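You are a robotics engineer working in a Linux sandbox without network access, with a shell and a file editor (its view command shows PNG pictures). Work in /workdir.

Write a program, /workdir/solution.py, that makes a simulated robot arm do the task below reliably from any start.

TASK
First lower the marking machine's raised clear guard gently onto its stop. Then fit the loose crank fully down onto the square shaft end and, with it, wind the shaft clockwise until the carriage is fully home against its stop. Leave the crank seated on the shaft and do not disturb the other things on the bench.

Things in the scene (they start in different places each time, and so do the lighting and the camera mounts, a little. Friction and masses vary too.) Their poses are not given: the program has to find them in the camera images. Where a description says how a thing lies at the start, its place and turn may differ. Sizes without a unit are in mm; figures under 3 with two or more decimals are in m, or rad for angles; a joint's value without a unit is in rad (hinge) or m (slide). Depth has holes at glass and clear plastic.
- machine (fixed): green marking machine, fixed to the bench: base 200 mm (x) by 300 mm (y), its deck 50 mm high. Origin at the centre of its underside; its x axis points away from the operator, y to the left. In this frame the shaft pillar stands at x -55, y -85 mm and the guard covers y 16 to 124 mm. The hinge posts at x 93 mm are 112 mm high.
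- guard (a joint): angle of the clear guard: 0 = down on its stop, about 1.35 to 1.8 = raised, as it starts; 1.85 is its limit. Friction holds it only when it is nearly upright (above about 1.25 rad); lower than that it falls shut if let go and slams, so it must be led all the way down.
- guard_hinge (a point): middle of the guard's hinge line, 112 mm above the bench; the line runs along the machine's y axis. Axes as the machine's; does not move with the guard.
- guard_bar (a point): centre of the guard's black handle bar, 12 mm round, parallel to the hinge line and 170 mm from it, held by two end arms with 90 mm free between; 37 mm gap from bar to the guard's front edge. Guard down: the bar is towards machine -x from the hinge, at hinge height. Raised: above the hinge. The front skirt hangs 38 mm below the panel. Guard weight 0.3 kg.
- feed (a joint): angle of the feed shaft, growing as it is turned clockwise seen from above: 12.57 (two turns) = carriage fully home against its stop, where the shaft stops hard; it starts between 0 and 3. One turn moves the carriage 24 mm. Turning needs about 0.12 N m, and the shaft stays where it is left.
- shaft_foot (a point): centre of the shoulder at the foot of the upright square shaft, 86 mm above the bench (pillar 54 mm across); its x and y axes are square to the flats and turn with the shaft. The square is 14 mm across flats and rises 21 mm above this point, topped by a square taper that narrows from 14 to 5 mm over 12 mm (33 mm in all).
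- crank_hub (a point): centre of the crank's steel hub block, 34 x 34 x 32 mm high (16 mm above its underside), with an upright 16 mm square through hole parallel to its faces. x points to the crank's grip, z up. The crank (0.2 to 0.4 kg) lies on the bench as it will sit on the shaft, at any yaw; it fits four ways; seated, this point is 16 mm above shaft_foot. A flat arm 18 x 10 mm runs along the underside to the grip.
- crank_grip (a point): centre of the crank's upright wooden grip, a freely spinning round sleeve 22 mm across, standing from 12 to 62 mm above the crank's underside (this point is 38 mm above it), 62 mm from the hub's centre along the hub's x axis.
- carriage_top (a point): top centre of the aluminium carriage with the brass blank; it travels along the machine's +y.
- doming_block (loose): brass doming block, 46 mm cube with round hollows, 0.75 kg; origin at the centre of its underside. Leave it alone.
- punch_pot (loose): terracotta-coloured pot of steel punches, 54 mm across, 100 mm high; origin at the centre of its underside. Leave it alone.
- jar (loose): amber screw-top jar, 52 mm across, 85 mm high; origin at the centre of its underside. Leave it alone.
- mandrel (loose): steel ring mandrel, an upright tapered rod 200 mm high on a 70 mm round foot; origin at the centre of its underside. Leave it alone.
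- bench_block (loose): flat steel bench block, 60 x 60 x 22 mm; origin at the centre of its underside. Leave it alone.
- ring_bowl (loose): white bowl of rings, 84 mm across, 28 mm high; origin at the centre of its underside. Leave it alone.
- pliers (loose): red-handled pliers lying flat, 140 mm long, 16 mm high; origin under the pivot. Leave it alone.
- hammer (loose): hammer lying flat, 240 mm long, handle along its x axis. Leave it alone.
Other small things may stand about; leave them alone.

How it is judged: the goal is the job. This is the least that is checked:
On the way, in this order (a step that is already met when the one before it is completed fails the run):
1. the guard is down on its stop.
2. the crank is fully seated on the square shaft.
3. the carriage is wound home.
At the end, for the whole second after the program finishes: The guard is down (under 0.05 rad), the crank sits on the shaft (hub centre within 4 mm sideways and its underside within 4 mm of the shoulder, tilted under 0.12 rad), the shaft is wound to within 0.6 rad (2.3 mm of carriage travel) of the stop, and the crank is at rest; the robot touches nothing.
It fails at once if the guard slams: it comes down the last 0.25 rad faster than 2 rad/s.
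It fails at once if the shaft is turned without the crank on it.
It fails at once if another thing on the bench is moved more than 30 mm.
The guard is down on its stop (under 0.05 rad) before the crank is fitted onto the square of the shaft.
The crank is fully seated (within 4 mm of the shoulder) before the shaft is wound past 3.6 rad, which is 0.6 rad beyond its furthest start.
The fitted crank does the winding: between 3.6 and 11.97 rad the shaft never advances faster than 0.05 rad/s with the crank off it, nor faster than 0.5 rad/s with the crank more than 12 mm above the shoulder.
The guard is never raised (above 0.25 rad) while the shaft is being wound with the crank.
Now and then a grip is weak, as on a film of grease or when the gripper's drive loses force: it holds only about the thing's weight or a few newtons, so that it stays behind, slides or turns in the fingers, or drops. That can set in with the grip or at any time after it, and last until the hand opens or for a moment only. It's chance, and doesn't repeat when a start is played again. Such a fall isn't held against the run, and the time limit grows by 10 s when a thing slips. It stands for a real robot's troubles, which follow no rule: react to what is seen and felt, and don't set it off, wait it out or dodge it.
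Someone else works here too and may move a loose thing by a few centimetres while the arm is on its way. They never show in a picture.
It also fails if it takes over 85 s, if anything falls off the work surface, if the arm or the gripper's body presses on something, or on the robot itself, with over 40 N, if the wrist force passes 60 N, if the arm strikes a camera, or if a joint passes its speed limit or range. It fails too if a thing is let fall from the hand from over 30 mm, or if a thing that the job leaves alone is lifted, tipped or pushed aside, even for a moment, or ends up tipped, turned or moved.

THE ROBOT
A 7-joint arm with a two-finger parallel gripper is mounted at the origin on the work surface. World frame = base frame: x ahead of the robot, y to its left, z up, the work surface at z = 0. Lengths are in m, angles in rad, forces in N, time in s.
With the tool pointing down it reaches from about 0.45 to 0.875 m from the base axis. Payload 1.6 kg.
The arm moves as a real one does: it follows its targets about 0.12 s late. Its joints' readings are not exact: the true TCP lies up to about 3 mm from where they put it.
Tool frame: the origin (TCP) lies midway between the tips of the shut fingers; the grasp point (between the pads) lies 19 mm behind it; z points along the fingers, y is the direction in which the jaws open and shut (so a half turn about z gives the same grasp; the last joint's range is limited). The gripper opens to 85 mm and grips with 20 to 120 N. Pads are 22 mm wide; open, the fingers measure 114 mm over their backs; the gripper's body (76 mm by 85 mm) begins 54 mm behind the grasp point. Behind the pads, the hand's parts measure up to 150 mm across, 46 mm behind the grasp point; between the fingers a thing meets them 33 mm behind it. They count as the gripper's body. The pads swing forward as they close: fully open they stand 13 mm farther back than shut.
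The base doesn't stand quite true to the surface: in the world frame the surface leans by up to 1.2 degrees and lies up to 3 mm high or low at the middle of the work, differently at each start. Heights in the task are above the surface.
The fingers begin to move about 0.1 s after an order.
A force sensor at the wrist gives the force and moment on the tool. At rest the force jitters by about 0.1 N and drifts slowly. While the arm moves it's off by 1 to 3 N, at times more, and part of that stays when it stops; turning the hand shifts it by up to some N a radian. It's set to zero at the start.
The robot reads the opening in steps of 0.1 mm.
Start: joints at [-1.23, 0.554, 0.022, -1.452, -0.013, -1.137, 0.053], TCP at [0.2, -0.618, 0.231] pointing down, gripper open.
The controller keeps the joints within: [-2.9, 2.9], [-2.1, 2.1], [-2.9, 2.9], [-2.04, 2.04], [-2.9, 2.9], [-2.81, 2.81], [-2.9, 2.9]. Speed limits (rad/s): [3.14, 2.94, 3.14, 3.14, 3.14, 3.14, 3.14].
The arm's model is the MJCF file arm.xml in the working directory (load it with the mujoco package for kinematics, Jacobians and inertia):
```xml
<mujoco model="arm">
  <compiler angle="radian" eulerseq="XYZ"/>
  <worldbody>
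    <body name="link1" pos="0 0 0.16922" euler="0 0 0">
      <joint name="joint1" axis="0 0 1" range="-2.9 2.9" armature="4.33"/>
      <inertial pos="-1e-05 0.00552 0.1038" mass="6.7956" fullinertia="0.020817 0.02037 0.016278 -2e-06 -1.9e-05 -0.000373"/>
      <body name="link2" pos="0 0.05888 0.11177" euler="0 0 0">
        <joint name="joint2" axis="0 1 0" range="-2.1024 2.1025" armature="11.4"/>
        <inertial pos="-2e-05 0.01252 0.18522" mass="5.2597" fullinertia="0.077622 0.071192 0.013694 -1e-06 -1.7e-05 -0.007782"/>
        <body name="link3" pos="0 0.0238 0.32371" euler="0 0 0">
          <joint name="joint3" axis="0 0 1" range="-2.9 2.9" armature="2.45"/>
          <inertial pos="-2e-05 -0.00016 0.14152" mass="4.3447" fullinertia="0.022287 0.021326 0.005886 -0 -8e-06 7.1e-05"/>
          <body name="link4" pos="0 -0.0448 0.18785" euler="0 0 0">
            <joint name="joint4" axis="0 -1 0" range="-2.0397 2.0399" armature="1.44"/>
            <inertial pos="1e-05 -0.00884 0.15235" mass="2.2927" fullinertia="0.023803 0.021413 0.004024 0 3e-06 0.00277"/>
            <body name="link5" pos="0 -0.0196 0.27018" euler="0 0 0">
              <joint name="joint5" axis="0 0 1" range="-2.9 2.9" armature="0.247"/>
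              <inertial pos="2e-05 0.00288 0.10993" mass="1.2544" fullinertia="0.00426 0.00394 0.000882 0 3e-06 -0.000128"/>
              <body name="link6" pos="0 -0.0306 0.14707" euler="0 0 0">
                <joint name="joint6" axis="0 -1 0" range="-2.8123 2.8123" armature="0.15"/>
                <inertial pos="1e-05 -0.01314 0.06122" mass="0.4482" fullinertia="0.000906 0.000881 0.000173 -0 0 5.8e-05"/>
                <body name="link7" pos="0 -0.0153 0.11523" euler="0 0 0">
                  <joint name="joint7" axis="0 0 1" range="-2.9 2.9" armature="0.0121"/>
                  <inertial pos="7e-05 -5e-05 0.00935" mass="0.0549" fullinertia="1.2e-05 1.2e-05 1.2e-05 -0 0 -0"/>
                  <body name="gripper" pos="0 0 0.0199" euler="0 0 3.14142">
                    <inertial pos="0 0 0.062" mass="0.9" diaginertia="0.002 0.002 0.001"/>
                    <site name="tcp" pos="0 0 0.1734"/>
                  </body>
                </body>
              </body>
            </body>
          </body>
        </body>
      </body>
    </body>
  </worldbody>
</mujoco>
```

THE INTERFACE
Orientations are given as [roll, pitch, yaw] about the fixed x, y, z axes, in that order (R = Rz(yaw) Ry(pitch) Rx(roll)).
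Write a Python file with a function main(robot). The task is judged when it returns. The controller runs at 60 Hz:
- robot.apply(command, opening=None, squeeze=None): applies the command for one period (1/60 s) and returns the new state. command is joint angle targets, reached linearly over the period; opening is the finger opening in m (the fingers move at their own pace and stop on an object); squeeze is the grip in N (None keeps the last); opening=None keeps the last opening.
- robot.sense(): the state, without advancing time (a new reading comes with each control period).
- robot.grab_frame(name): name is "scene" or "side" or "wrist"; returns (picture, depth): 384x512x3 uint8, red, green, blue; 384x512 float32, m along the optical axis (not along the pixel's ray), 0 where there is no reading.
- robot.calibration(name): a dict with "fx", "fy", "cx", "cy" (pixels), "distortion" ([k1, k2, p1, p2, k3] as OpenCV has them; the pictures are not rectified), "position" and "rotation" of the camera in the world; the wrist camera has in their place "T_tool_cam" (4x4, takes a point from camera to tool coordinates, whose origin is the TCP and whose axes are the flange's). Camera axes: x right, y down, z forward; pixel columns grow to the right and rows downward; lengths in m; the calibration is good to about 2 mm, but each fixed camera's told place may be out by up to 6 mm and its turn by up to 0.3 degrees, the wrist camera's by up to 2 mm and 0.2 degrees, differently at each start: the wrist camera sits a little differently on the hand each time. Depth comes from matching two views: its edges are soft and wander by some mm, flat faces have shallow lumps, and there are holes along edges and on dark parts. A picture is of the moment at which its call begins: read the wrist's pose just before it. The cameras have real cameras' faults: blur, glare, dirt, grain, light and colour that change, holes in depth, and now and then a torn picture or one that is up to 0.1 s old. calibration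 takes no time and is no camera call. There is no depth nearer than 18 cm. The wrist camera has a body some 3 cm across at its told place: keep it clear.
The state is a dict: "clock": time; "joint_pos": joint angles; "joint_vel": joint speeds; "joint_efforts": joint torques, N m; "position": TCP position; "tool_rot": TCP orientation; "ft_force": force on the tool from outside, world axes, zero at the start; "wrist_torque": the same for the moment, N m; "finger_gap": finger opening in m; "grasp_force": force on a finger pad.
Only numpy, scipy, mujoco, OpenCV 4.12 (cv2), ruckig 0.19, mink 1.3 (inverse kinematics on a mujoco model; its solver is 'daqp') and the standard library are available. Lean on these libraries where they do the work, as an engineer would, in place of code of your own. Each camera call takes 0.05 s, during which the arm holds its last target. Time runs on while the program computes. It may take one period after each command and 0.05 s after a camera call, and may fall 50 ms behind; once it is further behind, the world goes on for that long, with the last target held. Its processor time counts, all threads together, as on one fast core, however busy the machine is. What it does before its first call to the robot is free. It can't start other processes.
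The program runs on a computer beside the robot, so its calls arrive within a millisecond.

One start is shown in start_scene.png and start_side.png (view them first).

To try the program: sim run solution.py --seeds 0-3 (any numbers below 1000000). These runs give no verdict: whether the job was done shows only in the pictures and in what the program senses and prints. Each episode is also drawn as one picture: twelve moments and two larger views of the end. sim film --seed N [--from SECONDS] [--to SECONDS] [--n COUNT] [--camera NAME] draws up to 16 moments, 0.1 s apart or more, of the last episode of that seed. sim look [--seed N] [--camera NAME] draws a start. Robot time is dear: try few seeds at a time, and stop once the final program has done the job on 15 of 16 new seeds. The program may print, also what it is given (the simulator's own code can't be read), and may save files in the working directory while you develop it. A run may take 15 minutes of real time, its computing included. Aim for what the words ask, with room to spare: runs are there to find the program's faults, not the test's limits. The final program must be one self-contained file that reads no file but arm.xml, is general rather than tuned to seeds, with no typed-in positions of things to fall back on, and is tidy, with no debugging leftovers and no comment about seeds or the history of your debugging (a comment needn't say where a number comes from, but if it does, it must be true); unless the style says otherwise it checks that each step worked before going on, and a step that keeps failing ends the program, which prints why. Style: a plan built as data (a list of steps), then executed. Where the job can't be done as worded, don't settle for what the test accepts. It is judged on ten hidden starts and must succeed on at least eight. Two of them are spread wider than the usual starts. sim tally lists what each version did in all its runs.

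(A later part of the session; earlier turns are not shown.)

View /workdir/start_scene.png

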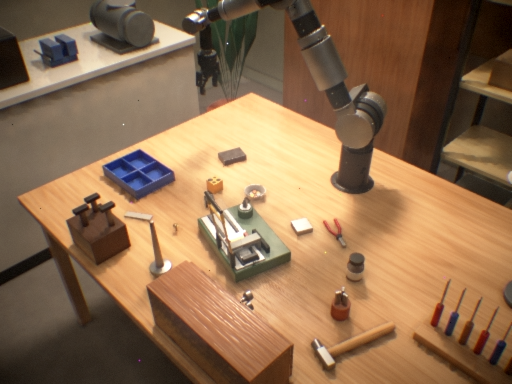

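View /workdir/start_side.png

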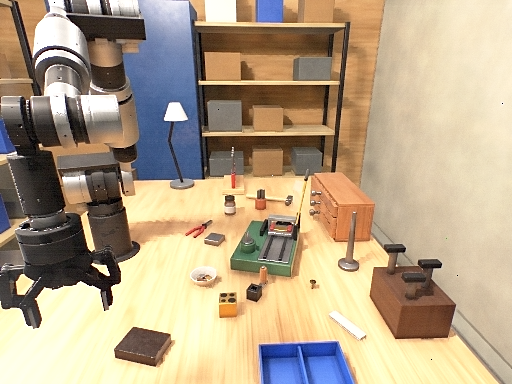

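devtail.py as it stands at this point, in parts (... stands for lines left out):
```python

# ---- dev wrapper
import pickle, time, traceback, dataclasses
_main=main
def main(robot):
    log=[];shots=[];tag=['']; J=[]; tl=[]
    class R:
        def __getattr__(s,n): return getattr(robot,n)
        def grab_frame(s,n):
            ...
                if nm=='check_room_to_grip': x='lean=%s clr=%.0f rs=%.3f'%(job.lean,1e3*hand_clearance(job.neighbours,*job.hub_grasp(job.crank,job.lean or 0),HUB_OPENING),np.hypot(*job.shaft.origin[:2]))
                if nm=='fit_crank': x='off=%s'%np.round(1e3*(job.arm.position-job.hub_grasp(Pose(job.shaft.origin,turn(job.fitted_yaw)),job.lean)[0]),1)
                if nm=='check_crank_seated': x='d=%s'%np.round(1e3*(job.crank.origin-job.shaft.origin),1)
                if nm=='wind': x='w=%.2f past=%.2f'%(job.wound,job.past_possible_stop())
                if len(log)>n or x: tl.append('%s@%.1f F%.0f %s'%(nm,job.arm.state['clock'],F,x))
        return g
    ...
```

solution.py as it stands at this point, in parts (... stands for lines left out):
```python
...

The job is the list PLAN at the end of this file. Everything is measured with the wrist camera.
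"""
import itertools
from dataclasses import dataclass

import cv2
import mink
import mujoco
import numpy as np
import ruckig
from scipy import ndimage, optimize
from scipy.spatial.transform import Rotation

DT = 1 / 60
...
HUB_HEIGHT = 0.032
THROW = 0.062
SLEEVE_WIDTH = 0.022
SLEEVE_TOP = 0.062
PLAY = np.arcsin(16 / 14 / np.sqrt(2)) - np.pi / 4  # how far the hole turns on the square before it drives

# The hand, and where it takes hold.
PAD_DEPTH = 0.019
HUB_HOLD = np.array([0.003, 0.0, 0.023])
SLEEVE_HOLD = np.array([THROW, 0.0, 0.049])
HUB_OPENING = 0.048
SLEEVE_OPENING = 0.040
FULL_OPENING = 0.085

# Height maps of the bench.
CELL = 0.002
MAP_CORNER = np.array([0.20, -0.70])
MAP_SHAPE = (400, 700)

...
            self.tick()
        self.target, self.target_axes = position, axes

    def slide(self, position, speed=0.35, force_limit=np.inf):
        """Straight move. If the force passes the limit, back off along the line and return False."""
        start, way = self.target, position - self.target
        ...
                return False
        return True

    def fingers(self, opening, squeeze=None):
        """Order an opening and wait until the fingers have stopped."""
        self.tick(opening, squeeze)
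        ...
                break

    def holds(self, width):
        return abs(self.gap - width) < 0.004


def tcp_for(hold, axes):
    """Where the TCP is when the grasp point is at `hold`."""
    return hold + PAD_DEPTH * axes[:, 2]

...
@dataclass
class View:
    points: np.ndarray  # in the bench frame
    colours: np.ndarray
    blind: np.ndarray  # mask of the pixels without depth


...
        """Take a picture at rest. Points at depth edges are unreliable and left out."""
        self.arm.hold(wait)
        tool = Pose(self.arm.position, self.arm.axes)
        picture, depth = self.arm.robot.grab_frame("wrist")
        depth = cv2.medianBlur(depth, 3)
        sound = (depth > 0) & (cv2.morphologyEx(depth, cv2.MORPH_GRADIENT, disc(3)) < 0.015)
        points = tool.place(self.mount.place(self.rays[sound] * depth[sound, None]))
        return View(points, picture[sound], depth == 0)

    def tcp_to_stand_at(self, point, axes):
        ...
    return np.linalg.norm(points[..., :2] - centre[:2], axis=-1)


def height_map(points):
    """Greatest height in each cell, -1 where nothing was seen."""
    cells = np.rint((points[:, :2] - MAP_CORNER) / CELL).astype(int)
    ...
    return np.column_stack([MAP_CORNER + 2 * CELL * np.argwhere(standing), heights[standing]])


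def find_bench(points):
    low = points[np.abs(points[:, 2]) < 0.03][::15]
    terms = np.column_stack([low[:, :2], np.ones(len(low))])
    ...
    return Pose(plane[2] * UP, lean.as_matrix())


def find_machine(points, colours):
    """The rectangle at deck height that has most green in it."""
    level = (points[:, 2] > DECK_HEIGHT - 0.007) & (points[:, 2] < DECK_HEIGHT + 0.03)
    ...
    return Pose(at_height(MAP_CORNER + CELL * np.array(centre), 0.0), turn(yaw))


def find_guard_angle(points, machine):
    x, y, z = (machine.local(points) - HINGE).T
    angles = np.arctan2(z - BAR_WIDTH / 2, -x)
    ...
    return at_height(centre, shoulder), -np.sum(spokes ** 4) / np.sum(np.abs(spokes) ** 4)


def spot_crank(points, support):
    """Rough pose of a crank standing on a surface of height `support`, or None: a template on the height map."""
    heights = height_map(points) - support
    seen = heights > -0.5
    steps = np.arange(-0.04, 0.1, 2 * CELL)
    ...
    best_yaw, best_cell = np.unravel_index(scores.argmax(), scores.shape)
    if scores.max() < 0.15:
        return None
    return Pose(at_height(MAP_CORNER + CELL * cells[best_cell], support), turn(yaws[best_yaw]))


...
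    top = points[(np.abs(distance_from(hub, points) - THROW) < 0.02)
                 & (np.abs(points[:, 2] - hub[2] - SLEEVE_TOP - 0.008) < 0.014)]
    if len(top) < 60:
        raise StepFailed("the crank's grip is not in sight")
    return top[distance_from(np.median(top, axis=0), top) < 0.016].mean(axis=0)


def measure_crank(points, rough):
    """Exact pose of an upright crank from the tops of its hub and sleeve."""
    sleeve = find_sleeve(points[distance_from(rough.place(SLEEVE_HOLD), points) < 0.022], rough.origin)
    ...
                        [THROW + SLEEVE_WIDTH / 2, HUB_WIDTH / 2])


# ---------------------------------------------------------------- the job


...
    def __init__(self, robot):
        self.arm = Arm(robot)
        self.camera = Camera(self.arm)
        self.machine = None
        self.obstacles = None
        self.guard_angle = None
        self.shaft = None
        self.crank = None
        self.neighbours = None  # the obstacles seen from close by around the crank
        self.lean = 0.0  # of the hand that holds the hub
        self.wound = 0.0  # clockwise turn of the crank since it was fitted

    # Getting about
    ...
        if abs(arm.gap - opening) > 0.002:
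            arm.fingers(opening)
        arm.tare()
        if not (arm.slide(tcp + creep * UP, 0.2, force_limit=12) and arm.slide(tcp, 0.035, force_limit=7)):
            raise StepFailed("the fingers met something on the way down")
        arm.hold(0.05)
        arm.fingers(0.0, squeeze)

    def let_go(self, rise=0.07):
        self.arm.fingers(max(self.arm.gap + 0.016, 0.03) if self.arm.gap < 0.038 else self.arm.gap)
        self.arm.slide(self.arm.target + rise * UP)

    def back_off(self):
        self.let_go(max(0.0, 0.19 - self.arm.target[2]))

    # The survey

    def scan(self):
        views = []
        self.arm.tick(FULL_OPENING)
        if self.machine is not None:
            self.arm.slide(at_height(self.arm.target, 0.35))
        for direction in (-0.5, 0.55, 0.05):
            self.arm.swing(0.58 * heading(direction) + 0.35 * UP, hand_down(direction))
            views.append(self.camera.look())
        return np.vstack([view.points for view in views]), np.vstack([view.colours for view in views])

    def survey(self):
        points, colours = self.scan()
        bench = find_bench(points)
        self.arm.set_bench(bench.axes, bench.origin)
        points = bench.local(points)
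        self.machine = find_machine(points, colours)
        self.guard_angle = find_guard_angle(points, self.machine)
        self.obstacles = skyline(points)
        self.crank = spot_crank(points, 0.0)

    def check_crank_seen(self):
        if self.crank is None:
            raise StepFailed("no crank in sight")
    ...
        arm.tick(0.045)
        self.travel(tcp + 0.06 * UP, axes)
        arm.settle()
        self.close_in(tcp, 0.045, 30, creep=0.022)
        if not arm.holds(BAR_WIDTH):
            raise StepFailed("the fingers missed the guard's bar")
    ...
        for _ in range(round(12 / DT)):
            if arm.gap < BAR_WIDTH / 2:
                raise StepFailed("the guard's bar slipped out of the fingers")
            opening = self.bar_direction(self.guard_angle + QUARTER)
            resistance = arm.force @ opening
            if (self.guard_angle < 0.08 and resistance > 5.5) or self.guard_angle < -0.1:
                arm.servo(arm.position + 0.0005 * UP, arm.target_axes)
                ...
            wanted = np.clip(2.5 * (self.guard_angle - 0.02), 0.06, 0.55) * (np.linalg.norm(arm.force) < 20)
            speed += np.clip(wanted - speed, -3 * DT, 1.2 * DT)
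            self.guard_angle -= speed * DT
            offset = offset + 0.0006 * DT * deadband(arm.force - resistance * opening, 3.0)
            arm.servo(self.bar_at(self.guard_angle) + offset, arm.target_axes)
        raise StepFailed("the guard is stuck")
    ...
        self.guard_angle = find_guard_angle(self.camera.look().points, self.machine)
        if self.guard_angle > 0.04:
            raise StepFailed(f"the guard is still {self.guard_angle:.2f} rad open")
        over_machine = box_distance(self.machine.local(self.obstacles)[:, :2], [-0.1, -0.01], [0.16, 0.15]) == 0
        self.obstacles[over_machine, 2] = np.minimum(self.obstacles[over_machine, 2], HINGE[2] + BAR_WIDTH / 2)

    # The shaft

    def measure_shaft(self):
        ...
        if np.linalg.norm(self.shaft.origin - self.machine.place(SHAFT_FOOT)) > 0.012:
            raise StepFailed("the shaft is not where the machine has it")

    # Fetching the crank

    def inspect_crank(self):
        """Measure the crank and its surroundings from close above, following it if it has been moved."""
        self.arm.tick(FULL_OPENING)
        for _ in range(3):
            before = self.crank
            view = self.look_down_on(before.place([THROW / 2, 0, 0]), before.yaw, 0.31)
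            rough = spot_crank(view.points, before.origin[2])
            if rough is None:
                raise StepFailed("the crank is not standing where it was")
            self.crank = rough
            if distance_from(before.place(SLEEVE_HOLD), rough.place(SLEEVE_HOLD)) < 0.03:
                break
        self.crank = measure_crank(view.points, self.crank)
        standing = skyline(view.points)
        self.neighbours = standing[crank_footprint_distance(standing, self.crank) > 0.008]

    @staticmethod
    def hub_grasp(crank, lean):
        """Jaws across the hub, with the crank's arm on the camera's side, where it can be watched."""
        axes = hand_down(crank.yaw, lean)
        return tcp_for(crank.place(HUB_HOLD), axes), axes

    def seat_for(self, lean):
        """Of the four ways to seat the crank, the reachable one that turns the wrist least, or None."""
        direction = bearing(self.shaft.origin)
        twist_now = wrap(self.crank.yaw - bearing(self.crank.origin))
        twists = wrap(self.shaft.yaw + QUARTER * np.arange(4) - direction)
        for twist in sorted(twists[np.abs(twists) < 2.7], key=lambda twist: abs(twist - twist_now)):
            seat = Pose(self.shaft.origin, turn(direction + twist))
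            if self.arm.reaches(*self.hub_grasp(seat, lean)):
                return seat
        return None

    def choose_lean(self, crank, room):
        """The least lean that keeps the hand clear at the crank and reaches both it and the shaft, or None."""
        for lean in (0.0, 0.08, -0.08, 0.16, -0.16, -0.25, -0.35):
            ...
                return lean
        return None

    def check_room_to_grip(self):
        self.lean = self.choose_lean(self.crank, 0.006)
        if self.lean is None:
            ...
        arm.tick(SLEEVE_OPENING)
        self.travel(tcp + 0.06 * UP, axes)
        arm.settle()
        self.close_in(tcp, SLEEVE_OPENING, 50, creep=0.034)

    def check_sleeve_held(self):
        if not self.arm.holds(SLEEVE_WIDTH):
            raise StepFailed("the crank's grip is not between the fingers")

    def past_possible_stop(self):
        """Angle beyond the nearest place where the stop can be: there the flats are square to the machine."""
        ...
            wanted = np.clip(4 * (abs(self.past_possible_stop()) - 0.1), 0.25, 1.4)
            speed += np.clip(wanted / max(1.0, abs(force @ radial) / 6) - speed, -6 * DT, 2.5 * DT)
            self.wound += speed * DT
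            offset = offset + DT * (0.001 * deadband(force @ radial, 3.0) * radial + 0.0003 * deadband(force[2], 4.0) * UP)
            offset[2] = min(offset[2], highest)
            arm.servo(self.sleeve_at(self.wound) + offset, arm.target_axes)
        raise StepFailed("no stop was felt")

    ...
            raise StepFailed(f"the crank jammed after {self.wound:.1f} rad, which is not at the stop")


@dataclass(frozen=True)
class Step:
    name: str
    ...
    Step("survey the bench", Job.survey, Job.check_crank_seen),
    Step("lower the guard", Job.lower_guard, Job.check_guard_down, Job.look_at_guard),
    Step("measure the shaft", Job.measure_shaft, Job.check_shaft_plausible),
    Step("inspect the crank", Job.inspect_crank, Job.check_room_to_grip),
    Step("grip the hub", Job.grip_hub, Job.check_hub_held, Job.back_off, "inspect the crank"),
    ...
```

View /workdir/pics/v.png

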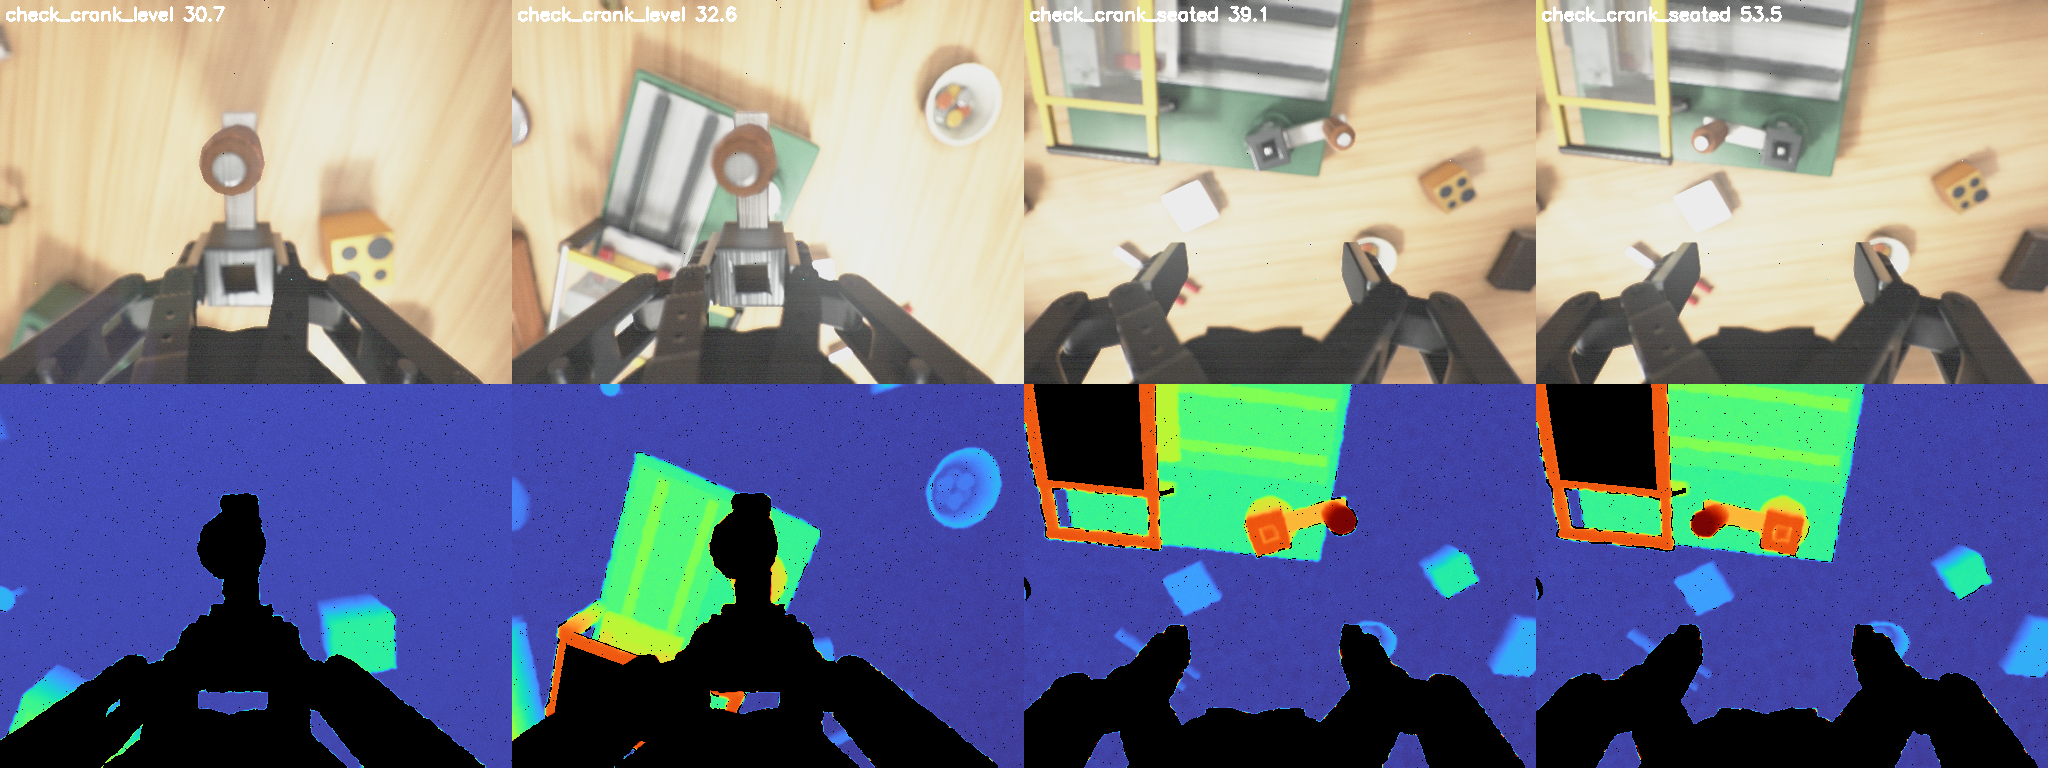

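```bash
cd /workdir; cp solution.py v1_solution.py; cat > ed.py <<'E'
class Ed:
    def __init__(s): s.s=open('/workdir/solution.py').read()
    def r(s,a,b):
        assert s.s.count(a)==1,(s.s.count(a),a); s.s=s.s.replace(a,b)
    def between(s,a,b,new):
        i=s.s.index(a); j=s.s.index(b,i) if b else len(s.s); s.s=s.s[:i]+new+s.s[j:]
    def save(s): open('/workdir/solution.py','w').write(s.s)
E
python3 - <<'E'
from ed import Ed
e=Ed()
e.r("from scipy import ndimage, optimize\n","from scipy.spatial import cKDTree\n")
e.r("from dataclasses import dataclass\n","from dataclasses import dataclass\nfrom typing import Callable, Optional\n")
e.r("SLEEVE_TOP = 0.062\n","SLEEVE_TOP = 0.062\nCRANK_END = THROW + SLEEVE_WIDTH / 2\n")
e.r("0.003, 0.0, 0.023","0.003, 0.0, 0.024")
e.r("FULL_OPENING = 0.085\n","FULL_OPENING = 0.085\nBAR_SQUEEZE = 30\nHUB_SQUEEZE = 100\nSLEEVE_SQUEEZE = 50\n")
e.between("    def slide(","    def fingers",'''    def slide(self, position, speed=0.35, stop=lambda: False):
        """Straight move. If `stop` comes true, halt just short of where the arm then is and return False."""
        start, way = self.target, position - self.target
        length = np.linalg.norm(way)
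        if length < 1e-5:
            return True
        for (done,) in profile(0.0, length, speed, min(1.5, 6 * speed)):
            self.servo(start + way * done / length, self.target_axes)
            if stop():
                self.slide(self.position - 0.002 * way / length)
                return False
        return True

    def felt(self, newtons):
        return lambda: np.linalg.norm(self.force) > newtons

''')
e.r('''        return abs(self.gap - width) < 0.004
''','''        return abs(self.gap - width) < 0.004

    def grip_is_weak(self, squeeze):
        return self.state["grasp_force"] < 0.3 * squeeze
''')
e.r("    colours: np.ndarray\n","")
e.r('''picture, depth = self.arm.robot.grab_frame("wrist")
        depth = cv2.medianBlur(depth, 3)''','''depth = cv2.medianBlur(self.arm.robot.grab_frame("wrist")[1], 3)''')
e.r("View(points, picture[sound], depth == 0)","View(points, depth == 0)")
e.between("def height_map","def find_bench",'''def cells_of(points):
    cells = np.rint((points[:, :2] - MAP_CORNER) / CELL).astype(int)
    return tuple(np.clip(cells, 0, np.subtract(MAP_SHAPE, 1)).T)


def height_map(points):
    """Greatest height in each cell, -1 where nothing was seen."""
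    heights = np.full(MAP_SHAPE, -1, np.float32)
    np.maximum.at(heights, cells_of(points), points[:, 2].astype(np.float32))
    heights[[0, -1]] = heights[:, [0, -1]] = -1
    return np.where(heights == -1, cv2.dilate(heights, np.ones((3, 3))), heights)


def skyline(points):
    """A thinned set of the top points of whatever stands on the bench."""
    heights = cv2.medianBlur(height_map(points), 3)[::2, ::2]
    standing = heights > 0.006
    return np.column_stack([MAP_CORNER + 2 * CELL * np.argwhere(standing), heights[standing]])


''')
e.between("def find_machine","def find_guard_angle",'''def find_machine(points):
    """The rectangle at deck height that has the size of the machine's base."""
    level = (points[:, 2] > DECK_HEIGHT - 0.007) & (points[:, 2] < DECK_HEIGHT + 0.03)
    deck = cv2.morphologyEx((height_map(points[level]) > 0).astype(np.uint8), cv2.MORPH_OPEN, disc(5))
    _, labels, stats, _ = cv2.connectedComponentsWithStats(deck)
    for label in 1 + np.argsort(-stats[1:, cv2.CC_STAT_AREA])[:3]:
        centre, size, angle = cv2.minAreaRect(np.argwhere(labels == label).astype(np.float32))
        if np.abs(np.sort(size) * CELL - BASE_SIZE).max() < 0.025:
            yaw = wrap(np.radians(angle) + QUARTER * (size[0] > size[1]), np.pi)
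            return Pose(at_height(MAP_CORNER + CELL * np.array(centre), 0.0), turn(yaw))
    raise StepFailed("the machine is not in sight")


''')
e.r('''def spot_crank(points, support):
    """Rough pose of a crank standing on a surface of height `support`, or None: a template on the height map."""
    heights = height_map(points) - support''','''def spot_crank(points):
    """Rough pose of a crank standing upright on the bench, or None: a template on the height map."""
    heights = height_map(points)''')
e.r("cells[best_cell], support)","cells[best_cell], 0.0)")
e.between("def measure_crank","# ---------------------------------------------------------------- the job",'''def find_hub(points, rough):
    """Centre of the hub's underside, from the outline of its top face."""
    local = rough.local(points)
    top = local[(np.abs(local[:, :2]).max(axis=1) < 0.026) & (np.abs(local[:, 2] - HUB_HEIGHT) < 0.007)]
    if len(top) < 250:
        raise StepFailed("the crank's hub is not where it was expected")
    middle = np.percentile(top, [3, 97], axis=0).mean(axis=0)
    return rough.place(at_height(middle, np.median(top[:, 2]) - HUB_HEIGHT))


def measure_crank(points, rough):
    """Exact pose of an upright crank from the tops of its hub and sleeve, or None if it is not upright."""
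    sleeve = find_sleeve(points[distance_from(rough.place(SLEEVE_HOLD), points) < 0.022], rough.origin)
    hub = find_hub(points, Pose(rough.origin, turn(bearing(sleeve - rough.origin))))
    if abs(distance_from(hub, sleeve) - THROW) > 0.005 or abs(sleeve[2] - hub[2] - SLEEVE_TOP) > 0.005:
        return None
    return Pose(hub, turn(bearing(sleeve - hub)))


def crank_parts():
    """Surface points with their normals (six columns) of the hub, the arm and the sleeve."""
    def box(low, high):
        ticks = [np.linspace(a, b, round((b - a) / CELL) + 1) for a, b in zip(low, high)]
        grid = np.array(list(itertools.product(*ticks)))
        normals = np.isclose(grid, high).astype(float) - np.isclose(grid, low)
        return np.hstack([grid, normals])[normals.any(axis=1)]

    half = HUB_WIDTH / 2
    hub = box([-half, -half, 0.0], [half, half, HUB_HEIGHT])
    spokes = [heading(angle) for angle in np.radians(np.arange(0, 360, 12))]
    wall = [[*(SLEEVE_WIDTH / 2 * spoke + [THROW, 0, z]), *spoke]
            for spoke in spokes for z in np.arange(0.012, SLEEVE_TOP, CELL)]
    cap = [[*(radius * spoke + [THROW, 0, SLEEVE_TOP]), *UP]
           for spoke in spokes for radius in np.linspace(CELL, SLEEVE_WIDTH / 2, 4)]
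    return (hub[np.abs(hub[:, :2]).max(axis=1) > 0.008], box([half, -0.009, 0.0], [CRANK_END, 0.009, 0.01]),
            np.array(wall + cap))


def register_crank(tops, surface, axes):
    """Iterate closest points from a first attitude; return how well the crank then fits, and its pose."""
    upper = surface[surface[:, 3:] @ axes[2] > 0.2, :3]
    tree = cKDTree(upper)
    pose = Pose(tops.mean(axis=0) - axes @ upper.mean(axis=0), axes)
    for reach in np.geomspace(0.03, 0.004, 20):
        gaps, nearest = tree.query(pose.local(tops))
        seen, model = tops[gaps < reach], upper[nearest[gaps < reach]]
        if len(seen) < 30:
            return 0, pose
        axes = Rotation.align_vectors(seen - seen.mean(axis=0), model - model.mean(axis=0))[0].as_matrix()
        pose = Pose(seen.mean(axis=0) - axes @ model.mean(axis=0), axes)
    return np.sum(np.clip(1 - (gaps / 0.004) ** 2, -0.3, 1)), pose


def find_fallen_crank(points, known):
    """Pose of the crank in any attitude, fitted to what rises above the `known` obstacles."""
    tops = skyline(points)
    before = cv2.dilate(np.maximum(height_map(known), 0), disc(5))
    tops = tops[tops[:, 2] > before[cells_of(tops)] + 0.005]
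    mask = np.zeros(MAP_SHAPE, np.uint8)
    mask[cells_of(tops)] = 1
    labels = cv2.connectedComponents(cv2.dilate(mask, disc(7)))[1][cells_of(tops)]
    sizes = np.bincount(labels, minlength=1)
    lumps = [tops[labels == label] for label in np.argsort(-sizes) if 60 < sizes[label] < 400][:3]
    surface = np.vstack(crank_parts())
    fits = [register_crank(lump, surface, Rotation.from_euler("xz", [roll, yaw], degrees=True).as_matrix())
            for lump in lumps for roll in (0, 45, -45, 90, -90, 180) for yaw in range(0, 360, 45)]
    score, pose = max(fits, key=lambda fit: fit[0], default=(0, None))
    if score < 55:
        raise StepFailed("the crank is not in sight")
    return pose


def locate_crank(points, known):
    rough = spot_crank(points)
    with suppress(StepFailed):
        if rough and (upright := measure_crank(points, rough)):
            return upright
    return find_fallen_crank(points, known)


def box_distance(points, low, high):
    return np.linalg.norm(np.maximum(np.maximum(np.subtract(low, points), points - high), 0), axis=-1)


def hand_clearance(obstacles, tcp, axes, opening):
    """Least distance from the obstacles to the hand, wrist and camera as they come straight down to a pose."""
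    jaw = opening / 2
    # Each box: least and greatest x, half width along the jaws, nearest and farthest distance behind the TCP.
    sizes = [(-0.011, 0.011, jaw + 0.015, 0.002, 0.04), (-0.014, 0.014, jaw + 0.026, 0.04, 0.05),
             (-0.02, 0.02, jaw + 0.036, 0.05, 0.07), (-0.02, 0.02, 0.066, 0.07, 0.085),
             (-0.02, 0.02, 0.07, 0.085, 0.12), (-0.038, 0.038, 0.043, 0.073, 0.25),
             (0.0, 0.095, 0.03, 0.12, 0.17), (-0.07, 0.07, 0.07, 0.25, 0.36)]
    boxes = [([back, -half, -far], [front, half, -close]) for back, front, half, close, far in sizes]
    corners = np.array([corner for box in boxes for corner in itertools.product(*zip(*box))])
    if (tcp[2] + corners @ axes[2]).min() < 0.002:
        return 0.0
    near = obstacles[(distance_from(tcp - 0.15 * axes[:, 2], obstacles) < 0.28) & (obstacles[:, 2] > tcp[2] - 0.02)]
    local = np.vstack([(near - tcp - rise * UP) @ axes for rise in (0.0, 0.04, 0.1)])
    return min(box_distance(local, *box).min(initial=1.0) for box in boxes)


def apart_from(crank, points):
    """The points that are not the crank's own."""
    gaps, _ = cKDTree(np.vstack(crank_parts())[:, :3]).query(crank.local(points), distance_upper_bound=0.02)
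    return points[gaps > 0.01]


''')
e.r("import itertools\n","import itertools\nfrom contextlib import suppress\n")
e.r('''        self.obstacles = None
''','''        self.obstacles = None  # top points of everything but the crank
''')
e.r('''        self.wound = 0.0  #''','''        self.fitted_yaw = 0.0
        self.wound = 0.0  #''')
e.r('''        self.machine = None
''','''        self.surveys = 0
        self.machine = None
''')
e.r("force_limit=12) and arm.slide(tcp, 0.035, force_limit=7))","arm.felt(12)) and arm.slide(tcp, 0.035, arm.felt(7)))")
e.between("    def let_go","    def check_crank_seen",'''    def let_go(self, rise=0.07):
        arm = self.arm
        if arm.gap < 0.038 or arm.state["grasp_force"] > 1:
            arm.fingers(max(arm.gap + 0.016, 0.03))
        arm.slide(arm.target + rise * UP)

    def back_off(self):
        self.let_go(max(0.07, 0.15 - self.arm.target[2]))

    # The survey

    def survey(self):
        """Look the bench over from high up; a repeated survey looks more widely."""
        arm, views = self.arm, []
        radius, directions = (0.64, (-0.9, -0.45, 0.9, 0.45, 0.0)) if self.surveys else (0.58, (-0.5, 0.55, 0.05))
        self.surveys += 1
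        for direction in directions:
            arm.swing(radius * heading(direction) + 0.35 * UP, hand_down(direction))
            views.append(self.camera.look().points)
        bench = find_bench(np.vstack(views))
        arm.set_bench(bench.axes, bench.origin)
        points = bench.local(np.vstack(views))
        self.machine = find_machine(points)
        self.guard_angle = find_guard_angle(points, self.machine)
        self.crank = spot_crank(points)
        self.obstacles = apart_from(self.crank, skyline(points)) if self.crank else skyline(points)

''')
e.r("0.045, 30, creep","0.045, BAR_SQUEEZE, creep")
e.r('''            opening = self.bar_direction(self.guard_angle + QUARTER)
            resistance = arm.force @ opening''','''            raising = self.bar_direction(self.guard_angle + QUARTER)
            resistance = arm.force @ raising''')
e.r("resistance * opening","resistance * raising")
e.between("        over_machine =","    # The shaft",'''        raised = box_distance(self.machine.local(self.obstacles), [-0.1, -0.01, 0.12], [0.16, 0.15, 0.35]) == 0
        lowered = itertools.product(np.arange(-0.083, 0.1, CELL * 2), np.arange(0.014, 0.128, CELL * 2), [0.117])
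        self.obstacles = np.vstack([self.obstacles[~raised], self.machine.place(list(lowered))])

''')
e.between("    # Fetching the crank","    def seat_for",'''    # Fetching the crank

    def inspect_crank(self):
        """Measure the crank and its surroundings from close above, following it if it has been moved."""
        self.arm.tick(FULL_OPENING)
        for _ in range(3):
            before = self.crank
            points = self.look_down_on(before.place([THROW / 2, 0, 0]), before.yaw, 0.31).points
            self.crank = locate_crank(points, self.obstacles)
            if distance_from(before.place(SLEEVE_HOLD), self.crank.place(SLEEVE_HOLD)) < 0.025:
                break
        self.neighbours = apart_from(self.crank, skyline(points))

    def check_crank_in_reach(self):
        if not 0.38 < np.hypot(*self.crank.origin[:2]) < 0.9:
            raise StepFailed("the crank lies out of reach")

    def search_crank(self):
        """Look from high up over the way between the crank's last place and the shaft."""
        self.arm.tick(FULL_OPENING)
        for share in (0.5, 1.0, 0.0):
            spot = at_height(share * self.shaft.origin + (1 - share) * self.crank.origin, 0.0)
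            with suppress(StepFailed):
                view = self.look_down_on(spot + 0.08 * heading(bearing(spot)), bearing(spot), 0.45)
                self.crank = locate_crank(view.points, self.obstacles)
                return
        raise StepFailed("the crank is nowhere to be seen")

    @staticmethod
    def hub_grasp(crank, lean):
        """Jaws across the hub, with the crank's arm on the camera's side, where it can be watched."""
        axes = crank.axes @ hand_down(0.0, lean)
        return tcp_for(crank.place(HUB_HOLD), axes), axes

''')
e.between("    def choose_lean","    # Winding",'''    def choose_grip(self):
        """The least lean that keeps the hand clear at the crank and reaches both it and the shaft."""
        def suits(lean):
            tcp, axes = self.hub_grasp(self.crank, lean)
            return (axes[2, 2] < -0.85 and hand_clearance(self.neighbours, tcp, axes, HUB_OPENING) > 0.006
                    and self.arm.reaches(tcp, axes) and self.seat_for(lean) is not None)

        self.lean = next(filter(suits, (0.0, 0.08, -0.08, 0.16, -0.16, -0.25, -0.35)), None)

    def check_grip_found(self):
        if self.lean is None:
            raise StepFailed("the hub cannot be gripped as the crank lies")

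    def free_spots(self):
        """Places in easy reach with room all round for the crank, the best first."""
        spots = np.array([radius * heading(direction) for radius in np.arange(0.57, 0.73, 0.03)
                          for direction in np.arange(-0.95, 0.96, 0.04)])
        room = cKDTree(np.vstack([self.obstacles, self.neighbours])[:, :2]).query(spots[:, :2])[0]
        order = np.argsort(0.04 * distance_from(self.crank.origin, spots) - np.minimum(room, 0.12))
        return spots[order][room[order] > 0.085][:3]

    def plan_rescue(self):
        """Hand poses that take the crank by its sleeve as it lies and stand it upright in a free place."""
        hold = SLEEVE_HOLD - 0.004 * UP
        others = np.vstack([self.obstacles, self.neighbours])
        with_hub = np.vstack([others, self.crank.place(crank_parts()[0][:, :3])])
        twists = np.radians([0, 30, -30, 60, -60, 90, -90, 120, -120, 150, -150, 180])

        def first_clear(point, attitudes, obstacles, room):
            for axes in attitudes:
                tcp = point + 0.008 * axes[:, 2]
                if (axes[2, 2] < -0.3 and hand_clearance(obstacles, tcp, axes, SLEEVE_OPENING) > room
                        and self.arm.reaches(tcp, axes) and self.arm.reaches(at_height(tcp, 0.24), axes)):
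                    return tcp, axes
            return None

        spots = self.free_spots()
        uphill = bearing(self.crank.axes[2])
        for lean in (0.0, -0.4, -0.8, 0.8, -1.0, -1.15, -1.25):
            attitudes = [self.crank.axes @ hand_down(uphill + twist, lean) for twist in twists]
            take = first_clear(self.crank.place(hold), sorted(attitudes, key=lambda axes: axes[2, 2]), with_hub, 0.003)
            for spot in spots if take else []:
                attitudes = [hand_down(bearing(spot) + twist, lean) for twist in twists]
                if put := first_clear(at_height(spot, hold[2]), attitudes, others, 0.012):
                    return take, put
        raise StepFailed("the crank lies so that the hand cannot take it")

    def stand_crank_free(self):
        """Move a crank that is hemmed in or has toppled to where its hub can be gripped."""
        arm = self.arm
        (take, take_axes), (put, put_axes) = self.plan_rescue()
        arm.tick(SLEEVE_OPENING)
        self.travel(take + 0.07 * UP, take_axes, margin=0.08)
        arm.settle()
        self.close_in(take, SLEEVE_OPENING, HUB_SQUEEZE, creep=0.025)
        if arm.holds(SLEEVE_WIDTH) and arm.slide(at_height(take, 0.24), 0.15, arm.felt(30)):
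            self.travel(put + 0.06 * UP, put_axes, margin=0.12)
            arm.settle()
            arm.tare()
            if arm.slide(put + 0.02 * UP, 0.08, arm.felt(6)):
                arm.slide(put - 0.015 * UP, 0.02, arm.felt(6))
            self.crank = Pose(at_height(put, 0.0), turn(bearing(put)))
        self.back_off()
        self.search_crank(shares=(0.0, 0.5, 1.0))

    def grip_hub(self):
        tcp, axes = self.hub_grasp(self.crank, self.lean)
        self.arm.tick(HUB_OPENING)
        self.travel(tcp + 0.125 * UP, axes)
        if np.linalg.norm(find_hub(self.camera.look().points, self.crank) - self.crank.origin) > 0.004:
            raise StepFailed("the crank has been moved")
        self.close_in(tcp, HUB_OPENING, HUB_SQUEEZE, creep=0.03)

    def check_hub_held(self):
        if not self.arm.holds(HUB_WIDTH):
            raise StepFailed("the hub is not between the fingers")
        if self.arm.grip_is_weak(HUB_SQUEEZE):
            raise StepFailed("the grip on the hub is weak")

    def lift_crank(self):
        arm = self.arm
        if not arm.slide(arm.target + 0.05 * self.crank.axes[:, 2], 0.15,
                         lambda: arm.grip_is_weak(HUB_SQUEEZE) or arm.force[2] < -25):
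            raise StepFailed("the crank does not come up with the hand")

    def check_crank_in_hand(self):
        """The held crank is too near for depth, so depth inside its expected outline means that it has shifted."""
        blind = self.camera.look(0.15).blind
        self.check_hub_held()
        tool = Pose(*self.hub_grasp(Pose(np.zeros(3), np.eye(3)), self.lean))
        outline = np.zeros(blind.shape, np.uint8)
        for part in crank_parts():
            pixels = np.rint(self.camera.pixels(tool.local(part[:, :3]))).astype(np.int32)
            cv2.fillConvexPoly(outline, cv2.convexHull(pixels), 1)
        if np.count_nonzero(cv2.erode(outline, disc(7))[~blind]) > 150:
            raise StepFailed("the crank has shifted in the fingers")

    def put_crank_back(self):
        """Set the crank down where it was taken, or look for it if it is gone from the hand."""
        arm = self.arm
        tcp, axes = self.hub_grasp(self.crank, self.lean)
        carried = distance_from(tcp, arm.target) > 0.02
        arm.settle()
        if carried and arm.gap > 0.005:
            self.travel(tcp + 0.07 * UP, axes, margin=0.07)
            arm.settle()
        if arm.gap < 0.005:
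            self.back_off()
            if carried:
                self.search_crank()
            return
        arm.tare()
        if not arm.slide(tcp, 0.04, arm.felt(5)) and arm.target[2] > tcp[2] + 0.008:
            self.roll_level(tcp)
        self.back_off()

    def roll_level(self, tcp):
        """A drooping crank touches down with the end of its arm: hold it lightly and lower the hub about that end."""
        arm = self.arm
        run, rise = CRANK_END - HUB_HOLD[0], HUB_HOLD[2]
        radius = np.hypot(run, rise)

        def tcp_at(angle):
            return tcp + self.crank.axes @ [run - radius * np.cos(angle), 0.0, radius * np.sin(angle) - rise]

        start = np.arcsin(min(1.0, (arm.target[2] - tcp[2] + rise - 0.002) / radius))
        arm.slide(at_height(tcp_at(start), arm.target[2]))
        arm.tick(0.0, 20)
        arm.slide(tcp_at(start), 0.04, arm.felt(12))
        for (angle,) in profile(start, np.arctan2(rise, run), 0.7, 2.0):
            arm.servo(tcp_at(angle), arm.target_axes)
            if np.linalg.norm(arm.force) > 22:
                break

    # Fitting the crank

    def carry_crank(self):
        tcp, axes = self.hub_grasp(self.seat_for(self.lean), self.lean)
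        self.travel(tcp + (SHAFT_LENGTH + 0.05) * UP, axes, margin=0.055)

    def fit_crank(self):
        """Press the hub down the shaft, yielding sideways to the taper and rocking it if it sticks."""
        arm = self.arm
        seat = self.seat_for(self.lean)
        seated, axes = self.hub_grasp(seat, self.lean)
        arm.tare()
        if not arm.slide(seated + (SHAFT_LENGTH + 0.004) * UP, 0.15,
                         lambda: arm.grip_is_weak(HUB_SQUEEZE) or arm.force[2] > 8):
            raise StepFailed("the crank slipped or met something above the shaft")
        rocking = 0.0
        for _ in range(round(6 / DT)):
            force, left = arm.force, arm.position[2] - seated[2]
            if (left < 0.003 and force[2] > 7) or left < -0.003 or rocking > 2.05:
                break
            rocking += DT * (force[2] > 7 or abs(np.sin(6 * rocking)) > 0.06)
            speed = (0.018 if left > 0.005 else 0.006) * np.clip(1 - force[2] / 12, -1, 1)
            sideways = 0.001 * deadband(at_height(force, 0.0), 1.5)
            arm.servo(arm.target + DT * (sideways - speed * UP), turn(0.07 * np.sin(6 * rocking)) @ axes)
            if not arm.holds(HUB_WIDTH):
                break
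        arm.servo(at_height(arm.target, arm.position[2]), arm.target_axes)
        if left > 0.018 and arm.holds(HUB_WIDTH):
            raise StepFailed(f"the crank sticks {1000 * left:.0f} mm above the shoulder")
        self.crank, self.fitted_yaw = seat, seat.yaw + self.wound

    def check_over_shaft(self):
        if distance_from(self.hub_grasp(self.crank, self.lean)[0], self.arm.position) > 0.01:
            raise StepFailed("the hub went down beside the shaft")

    def stand_back(self):
        """Let go of the crank and rise to where it can be seen."""
        foot = self.shaft.origin
        self.let_go(foot[2] + 0.095 - self.arm.target[2])
        self.arm.tick(FULL_OPENING)
        self.travel(foot - 0.03 * heading(bearing(foot)) + 0.145 * UP, hand_down(bearing(foot), 0.15))

    def check_crank_seated(self):
        """The hub's top must be at its seated height, and the sleeve on its circle."""
        foot, points = self.shaft.origin, self.camera.look().points
        crank = measure_crank(points, Pose(foot, turn(bearing(find_sleeve(points, foot) - foot))))
        if crank is None or distance_from(foot, crank.origin) > 0.005 or crank.origin[2] - foot[2] > 0.0025:
            raise StepFailed("the crank is not seated on the shaft")
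        self.wound += wrap(self.fitted_yaw - self.wound - crank.yaw)
        self.crank = crank

''')
e.r('''    def search_crank(self):''','''    def search_crank(self, shares=(0.5, 1.0, 0.0)):''')
e.r("for share in (0.5, 1.0, 0.0):","for share in shares:")
e.r("SLEEVE_OPENING, 50, creep","SLEEVE_OPENING, SLEEVE_SQUEEZE, creep")
e.r('''            raise StepFailed("the crank's grip is not between the fingers")
''','''            raise StepFailed("the sleeve is not between the fingers")
        if self.arm.grip_is_weak(SLEEVE_SQUEEZE):
            raise StepFailed("the grip on the sleeve is weak")
''')
e.r("the crank's grip is not in sight","the crank's sleeve is not in sight")
e.r('''            offset = offset + DT * (0.001 * deadband(force @ radial, 3.0) * radial + 0.0003 * deadband(force[2], 4.0) * UP)
            offset[2] = min(offset[2], highest)
''','''            self.shaft.axes = turn(self.fitted_yaw - self.wound + PLAY)
            offset = offset + 0.0007 * DT * deadband(force @ radial, 3.0) * radial
            offset[2] = min(offset[2] + 0.0003 * DT * deadband(force[2], 4.0), highest)
''')
e.between("@dataclass(frozen=True)",None,'''# ---------------------------------------------------------------- the plan


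@dataclass(frozen=True)
class Step:
    name: str
    action: Callable
    check: Callable
    remedy: Optional[Callable] = None  # makes things fit for another try
    resume: Optional[str] = None  # the step to go on from after a failure, if not this one


PLAN = [
    Step("survey the bench", Job.survey, Job.check_crank_seen),
    Step("lower the guard", Job.lower_guard, Job.check_guard_down, Job.look_at_guard),
    Step("measure the shaft", Job.measure_shaft, Job.check_shaft_plausible),
    Step("inspect the crank", Job.inspect_crank, Job.check_crank_in_reach, Job.search_crank),
    Step("choose a grip", Job.choose_grip, Job.check_grip_found, Job.stand_crank_free, "inspect the crank"),
    Step("grip the hub", Job.grip_hub, Job.check_hub_held, Job.back_off, "inspect the crank"),
    Step("lift the crank", Job.lift_crank, Job.check_crank_in_hand, Job.put_crank_back, "inspect the crank"),
    Step("carry the crank", Job.carry_crank, Job.check_crank_in_hand, Job.put_crank_back, "inspect the crank"),
    Step("fit the crank", Job.fit_crank, Job.check_over_shaft, Job.put_crank_back, "inspect the crank"),
    Step("leave the crank seated", Job.stand_back, Job.check_crank_seated, None, "inspect the crank"),
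    Step("grip the sleeve", Job.grip_sleeve, Job.check_sleeve_held, None, "leave the crank seated"),
    Step("wind the carriage home", Job.wind, Job.check_home, None, "leave the crank seated"),
    Step("withdraw", Job.stand_back, Job.check_crank_seated, None, "inspect the crank"),
]
TRIES = 4


def main(robot):
    job = Job(robot)
    names = [step.name for step in PLAN]
    failures = dict.fromkeys(names, 0)
    index = 0
    while index < len(PLAN):
        step = PLAN[index]
        try:
            step.action(job)
            step.check(job)
            index += 1
            continue
        except StepFailed as reason:
            print(f"Could not {step.name}: {reason}.")
        failures[step.name] += 1
        try:
            if step.remedy:
                step.remedy(job)
        except StepFailed as reason:
            print(f"Giving up: {reason}.")
            return
        if failures[step.name] == TRIES:
            print(f"Giving up: {TRIES} tries to {step.name} have failed.")
            return
        index = names.index(step.resume or step.name)
    print("Done: the guard is down, the crank is seated and the carriage is home.")
''')
e.save()
E
sed -i "s/check_room_to_grip/check_grip_found/" devtail.py
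python3 - <<'E'
s=open('/workdir/devtail.py').read()
s=s.replace("                if nm=='wind'","                if nm=='check_crank_in_hand': x='px=%s'%CN[-1:]\n                if nm=='inspect_crank' and job.crank.axes[2,2]<1: x='%s %s'%(np.round(job.crank.origin,3),np.round(Rotation.from_matrix(job.crank.axes).as_euler('xyz',degrees=True)))\n                if nm=='wind'")
s=s.replace("_main=main\n","_main=main\nCN=[]\ndef cnz(x): CN.append(int(np.count_nonzero(x))); return CN[-1]\n")
open('/workdir/devtail.py','w').write(s)
E
cat > dev.sh <<'E'
#!/bin/bash
(sed 's/np.count_nonzero(cv2.erode/cnz(cv2.erode/' solution.py; cat devtail.py $2) > dev.py; sim run dev.py --seeds $1 | sed 's/peaks (forces.*limit)://' | grep -v '^  printed' | tee -a runs.log
E
./dev.sh 2-9
```

```text
seed 2: ran (47.7 s, 0.15 s of it while the program computed)
   {'wrist_N': 15.16, 'joint_speed': 0.73}; upsets: ['crank was moved 19 mm at 19.1 s']
    Done: the guard is down, the crank is seated and the carriage is home.
    survey@4.5 F4  | lower_guard@13.6 F17 a=-0.005 | check_guard_down@14.4 F2 a=0.000 | measure_shaft@18.0 F3  | inspect_crank@19.5 F5  | check_grip_found@19.5 F0 lean=0.0 clr=39 rs=0.496 | grip_hub@23.1 F20  | lift_crank@23.7 F7  | check_crank_in_hand@23.9 F3 px=[1] | carry_crank@25.6 F7  | check_crank_in_hand@25.7 F3 px=[0] | fit_crank@29.1 F10 off=[ 0.1 -0.  -0.5] | stand_back@31.0 F10  | check_crank_seated@31.3 F1 d=[ 1.3  0.7 -0.7] | grip_sleeve@34.5 F2  | wind@44.3 F15 w=10.71 past=0.17 | stand_back@46.0 F10  | check_crank_seated@46.3 F1 d=[ 1.3  0.2 -0.7]
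    data/r_16916540.pkl
seed 3: ran (72.52 s, 0.22 s of it while the program computed)
   {'wrist_N': 27.41, 'joint_speed': 0.73}; upsets: ['crank was moved 25 mm at 16.7 s']
    Could not choose a grip: the hub cannot be gripped as the crank lies.
    Could not choose a grip: the hub cannot be gripped as the crank lies.
    Could not choose a grip: the hub cannot be gripped as the crank lies.
    Could not choose a grip: the hub cannot be gripped as the crank lies.
    Giving up: 4 tries to choose a grip have failed.
    survey@4.5 F6  | lower_guard@13.4 F18 a=-0.021 | check_guard_down@14.3 F2 a=-0.003 | measure_shaft@17.8 F3  | inspect_crank@19.8 F3  | check_grip_found@19.8 F0 lean=None clr=0 rs=0.516 | stand_crank_free@31.5 F28  | inspect_crank@33.0 F3  | check_grip_found@33.0 F0 lean=None clr=0 rs=0.516 | stand_crank_free@44.0 F22  | inspect_crank@45.8 F3  | check_grip_found@45.8 F0 lean=None clr=0 rs=0.516 | stand_crank_free@57.6 F29  | inspect_crank@59.5 F3  | check_grip_found@59.5 F0 lean=None clr=0 rs=0.516 | stand_crank_free@71.1 F29 
    data/r_16939174.pkl
seed 4: ran (63.63 s, 0.19 s of it while the program computed)
   {'wrist_N': 15.54, 'joint_speed': 0.73}
    Could not choose a grip: the hub cannot be gripped as the crank lies.
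    Done: the guard is down, the crank is seated and the carriage is home.
    survey@4.5 F5  | lower_guard@14.0 F16 a=-0.023 | check_guard_down@14.8 F2 a=0.005 | measure_shaft@18.3 F4  | inspect_crank@19.9 F3  | check_grip_found@19.9 F0 lean=None clr=0 rs=0.522 | stand_crank_free@30.9 F17  | inspect_crank@32.9 F4  | check_grip_found@32.9 F0 lean=0.0 clr=28 rs=0.522 | grip_hub@36.4 F14  | lift_crank@37.0 F8  | check_crank_in_hand@37.2 F4 px=[26] | carry_crank@39.1 F7  | check_crank_in_hand@39.3 F3 px=[21] | fit_crank@42.7 F8 off=[ 0.1  0.  -0.6] | stand_back@44.7 F8  | check_crank_seated@45.0 F2 d=[ 0.9  0.3 -0.7] | grip_sleeve@48.2 F5  | wind@60.2 F14 w=11.77 past=0.17 | stand_back@61.9 F6  | check_crank_seated@62.2 F1 d=[ 0.5  0.2 -0.7]
    data/r_16937959.pkl
seed 5: ran (79.68 s, 0.29 s of it while the program computed)
   {'wrist_N': 25.48, 'joint_speed': 0.73}
    Could not choose a grip: the hub cannot be gripped as the crank lies.
    Could not choose a grip: the hub cannot be gripped as the crank lies.
    Done: the guard is down, the crank is seated and the carriage is home.
    survey@4.5 F4  | lower_guard@13.7 F18 a=-0.034 | check_guard_down@14.5 F2 a=-0.006 | measure_shaft@18.0 F4  | inspect_crank@19.8 F6  | check_grip_found@19.8 F0 lean=None clr=0 rs=0.523 | stand_crank_free@31.7 F28  | inspect_crank@34.0 F3  | check_grip_found@34.0 F0 lean=None clr=0 rs=0.523 | stand_crank_free@47.0 F23  | inspect_crank@48.8 F3  | check_grip_found@48.8 F0 lean=0.0 clr=47 rs=0.523 | grip_hub@52.6 F21  | lift_crank@53.2 F6  | check_crank_in_hand@53.4 F3 px=[33] | carry_crank@55.4 F7  | check_crank_in_hand@55.5 F4 px=[30] | fit_crank@58.9 F9 off=[ 0.1  0.1 -0.5] | stand_back@60.9 F9  | check_crank_seated@61.2 F1 d=[ 1.9  0.5 -0.7] | grip_sleeve@64.4 F3  | wind@76.2 F13 w=11.70 past=0.15 | stand_back@77.9 F6  | check_crank_seated@78.2 F2 d=[ 1.2 -0.1 -0.7]
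    data/r_16951678.pkl
seed 6: ran (63.34 s, 0.26 s of it while the program computed)
   {'wrist_N': 15.62, 'joint_speed': 0.74}
    Could not choose a grip: the hub cannot be gripped as the crank lies.
    Done: the guard is down, the crank is seated and the carriage is home.
    survey@4.5 F5  | lower_guard@14.2 F18 a=-0.020 | check_guard_down@15.0 F2 a=-0.003 | measure_shaft@18.5 F4  | inspect_crank@20.2 F6  | check_grip_found@20.2 F0 lean=None clr=0 rs=0.522 | stand_crank_free@31.5 F17  | inspect_crank@33.8 F5  | check_grip_found@33.8 F0 lean=0.0 clr=20 rs=0.522 | grip_hub@38.1 F17  | lift_crank@38.7 F6  | check_crank_in_hand@38.9 F4 px=[50] | carry_crank@41.2 F7  | check_crank_in_hand@41.4 F5 px=[38] | fit_crank@44.7 F9 off=[ 0.  -0.  -0.4] | stand_back@46.8 F9  | check_crank_seated@47.1 F1 d=[ 1.4  1.2 -0.7] | grip_sleeve@50.2 F3  | wind@59.9 F14 w=10.97 past=0.14 | stand_back@61.6 F8  | check_crank_seated@61.9 F1 d=[ 1.1  0.5 -0.7]
    data/r_16992945.pkl
seed 7: ran (62.26 s, 0.29 s of it while the program computed)
   {'wrist_N': 28.08, 'joint_speed': 0.73}
    Could not choose a grip: the hub cannot be gripped as the crank lies.
    Done: the guard is down, the crank is seated and the carriage is home.
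    survey@4.5 F5  | lower_guard@13.5 F16 a=-0.007 | check_guard_down@14.3 F2 a=-0.006 | measure_shaft@17.8 F3  | inspect_crank@20.4 F4  | check_grip_found@20.4 F0 lean=None clr=0 rs=0.511 | stand_crank_free@33.6 F31  | inspect_crank@34.9 F4  | check_grip_found@34.9 F0 lean=0.08 clr=125 rs=0.511 | grip_hub@38.3 F29  | lift_crank@39.0 F7  | check_crank_in_hand@39.1 F3 px=[0] | carry_crank@41.2 F6  | check_crank_in_hand@41.3 F3 px=[2] | fit_crank@44.7 F10 off=[ 0.  -0.1 -0.4] | stand_back@46.4 F9  | check_crank_seated@46.7 F2 d=[ 0.5 -0.1 -0.5] | grip_sleeve@49.9 F3  | wind@59.0 F13 w=10.26 past=0.14 | stand_back@60.5 F8  | check_crank_seated@60.8 F1 d=[ 0.8  0.3 -0.6]
    data/r_17014410.pkl
seed 8: ran (79.18 s, 0.2 s of it while the program computed)
   {'wrist_N': 23.79, 'joint_speed': 0.73}; upsets: ['crank was moved 16 mm at 19.6 s']
    Could not choose a grip: the hub cannot be gripped as the crank lies.
    Could not choose a grip: the hub cannot be gripped as the crank lies.
    Done: the guard is down, the crank is seated and the carriage is home.
    survey@4.5 F6  | lower_guard@14.2 F17 a=-0.031 | check_guard_down@15.0 F2 a=-0.004 | measure_shaft@18.5 F5  | inspect_crank@20.2 F7  | check_grip_found@20.2 F0 lean=None clr=0 rs=0.527 | stand_crank_free@31.3 F26  | inspect_crank@33.7 F4  | check_grip_found@33.7 F0 lean=None clr=0 rs=0.527 | stand_crank_free@47.7 F25  | inspect_crank@48.9 F4  | check_grip_found@48.9 F0 lean=0.0 clr=35 rs=0.527 | grip_hub@52.4 F25  | lift_crank@53.0 F6  | check_crank_in_hand@53.2 F3 px=[10] | carry_crank@55.1 F7  | check_crank_in_hand@55.3 F4 px=[8] | fit_crank@58.6 F9 off=[ 0.  -0.2 -0.3] | stand_back@60.5 F9  | check_crank_seated@60.8 F2 d=[ 0.7 -0.1 -0.6] | grip_sleeve@63.9 F3  | wind@75.9 F15 w=11.75 past=0.20 | stand_back@77.4 F9  | check_crank_seated@77.7 F3 d=[ 1.7  0.5 -0.7]
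    data/r_17035906.pkl
seed 9: ran (47.48 s, 0.17 s of it while the program computed)
   {'wrist_N': 15.65, 'joint_speed': 0.73}; upsets: ['crank was moved 22 mm at 18.7 s']
    Done: the guard is down, the crank is seated and the carriage is home.
    survey@4.5 F6  | lower_guard@14.1 F17 a=-0.034 | check_guard_down@14.9 F2 a=0.003 | measure_shaft@18.4 F3  | inspect_crank@19.6 F6  | check_grip_found@19.6 F0 lean=0.0 clr=12 rs=0.561 | grip_hub@22.9 F24  | lift_crank@23.6 F7  | check_crank_in_hand@23.7 F4 px=[27] | carry_crank@25.3 F7  | check_crank_in_hand@25.5 F4 px=[26] | fit_crank@28.9 F7 off=[-0.4  0.6 -0.6] | stand_back@31.4 F7  | check_crank_seated@31.7 F1 d=[ 1.6  0.1 -0.8] | grip_sleeve@34.9 F3  | wind@44.2 F16 w=10.14 past=0.19 | stand_back@45.8 F12  | check_crank_seated@46.1 F2 d=[ 0.6 -0.2 -0.8]
    data/r_17011306.pkl
seed 2 drawn, picture: /workdir/pics/film_21_2.png
seed 3 drawn, picture: /workdir/pics/film_21_3.png
seed 4 drawn, picture: /workdir/pics/film_21_4.png
seed 5 drawn, picture: /workdir/pics/film_21_5.png
seed 6 drawn, picture: /workdir/pics/film_21_6.png
seed 7 drawn, picture: /workdir/pics/film_21_7.png
seed 8 drawn, picture: /workdir/pics/film_21_8.png
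seed 9 drawn, picture: /workdir/pics/film_21_9.png
8 run
```

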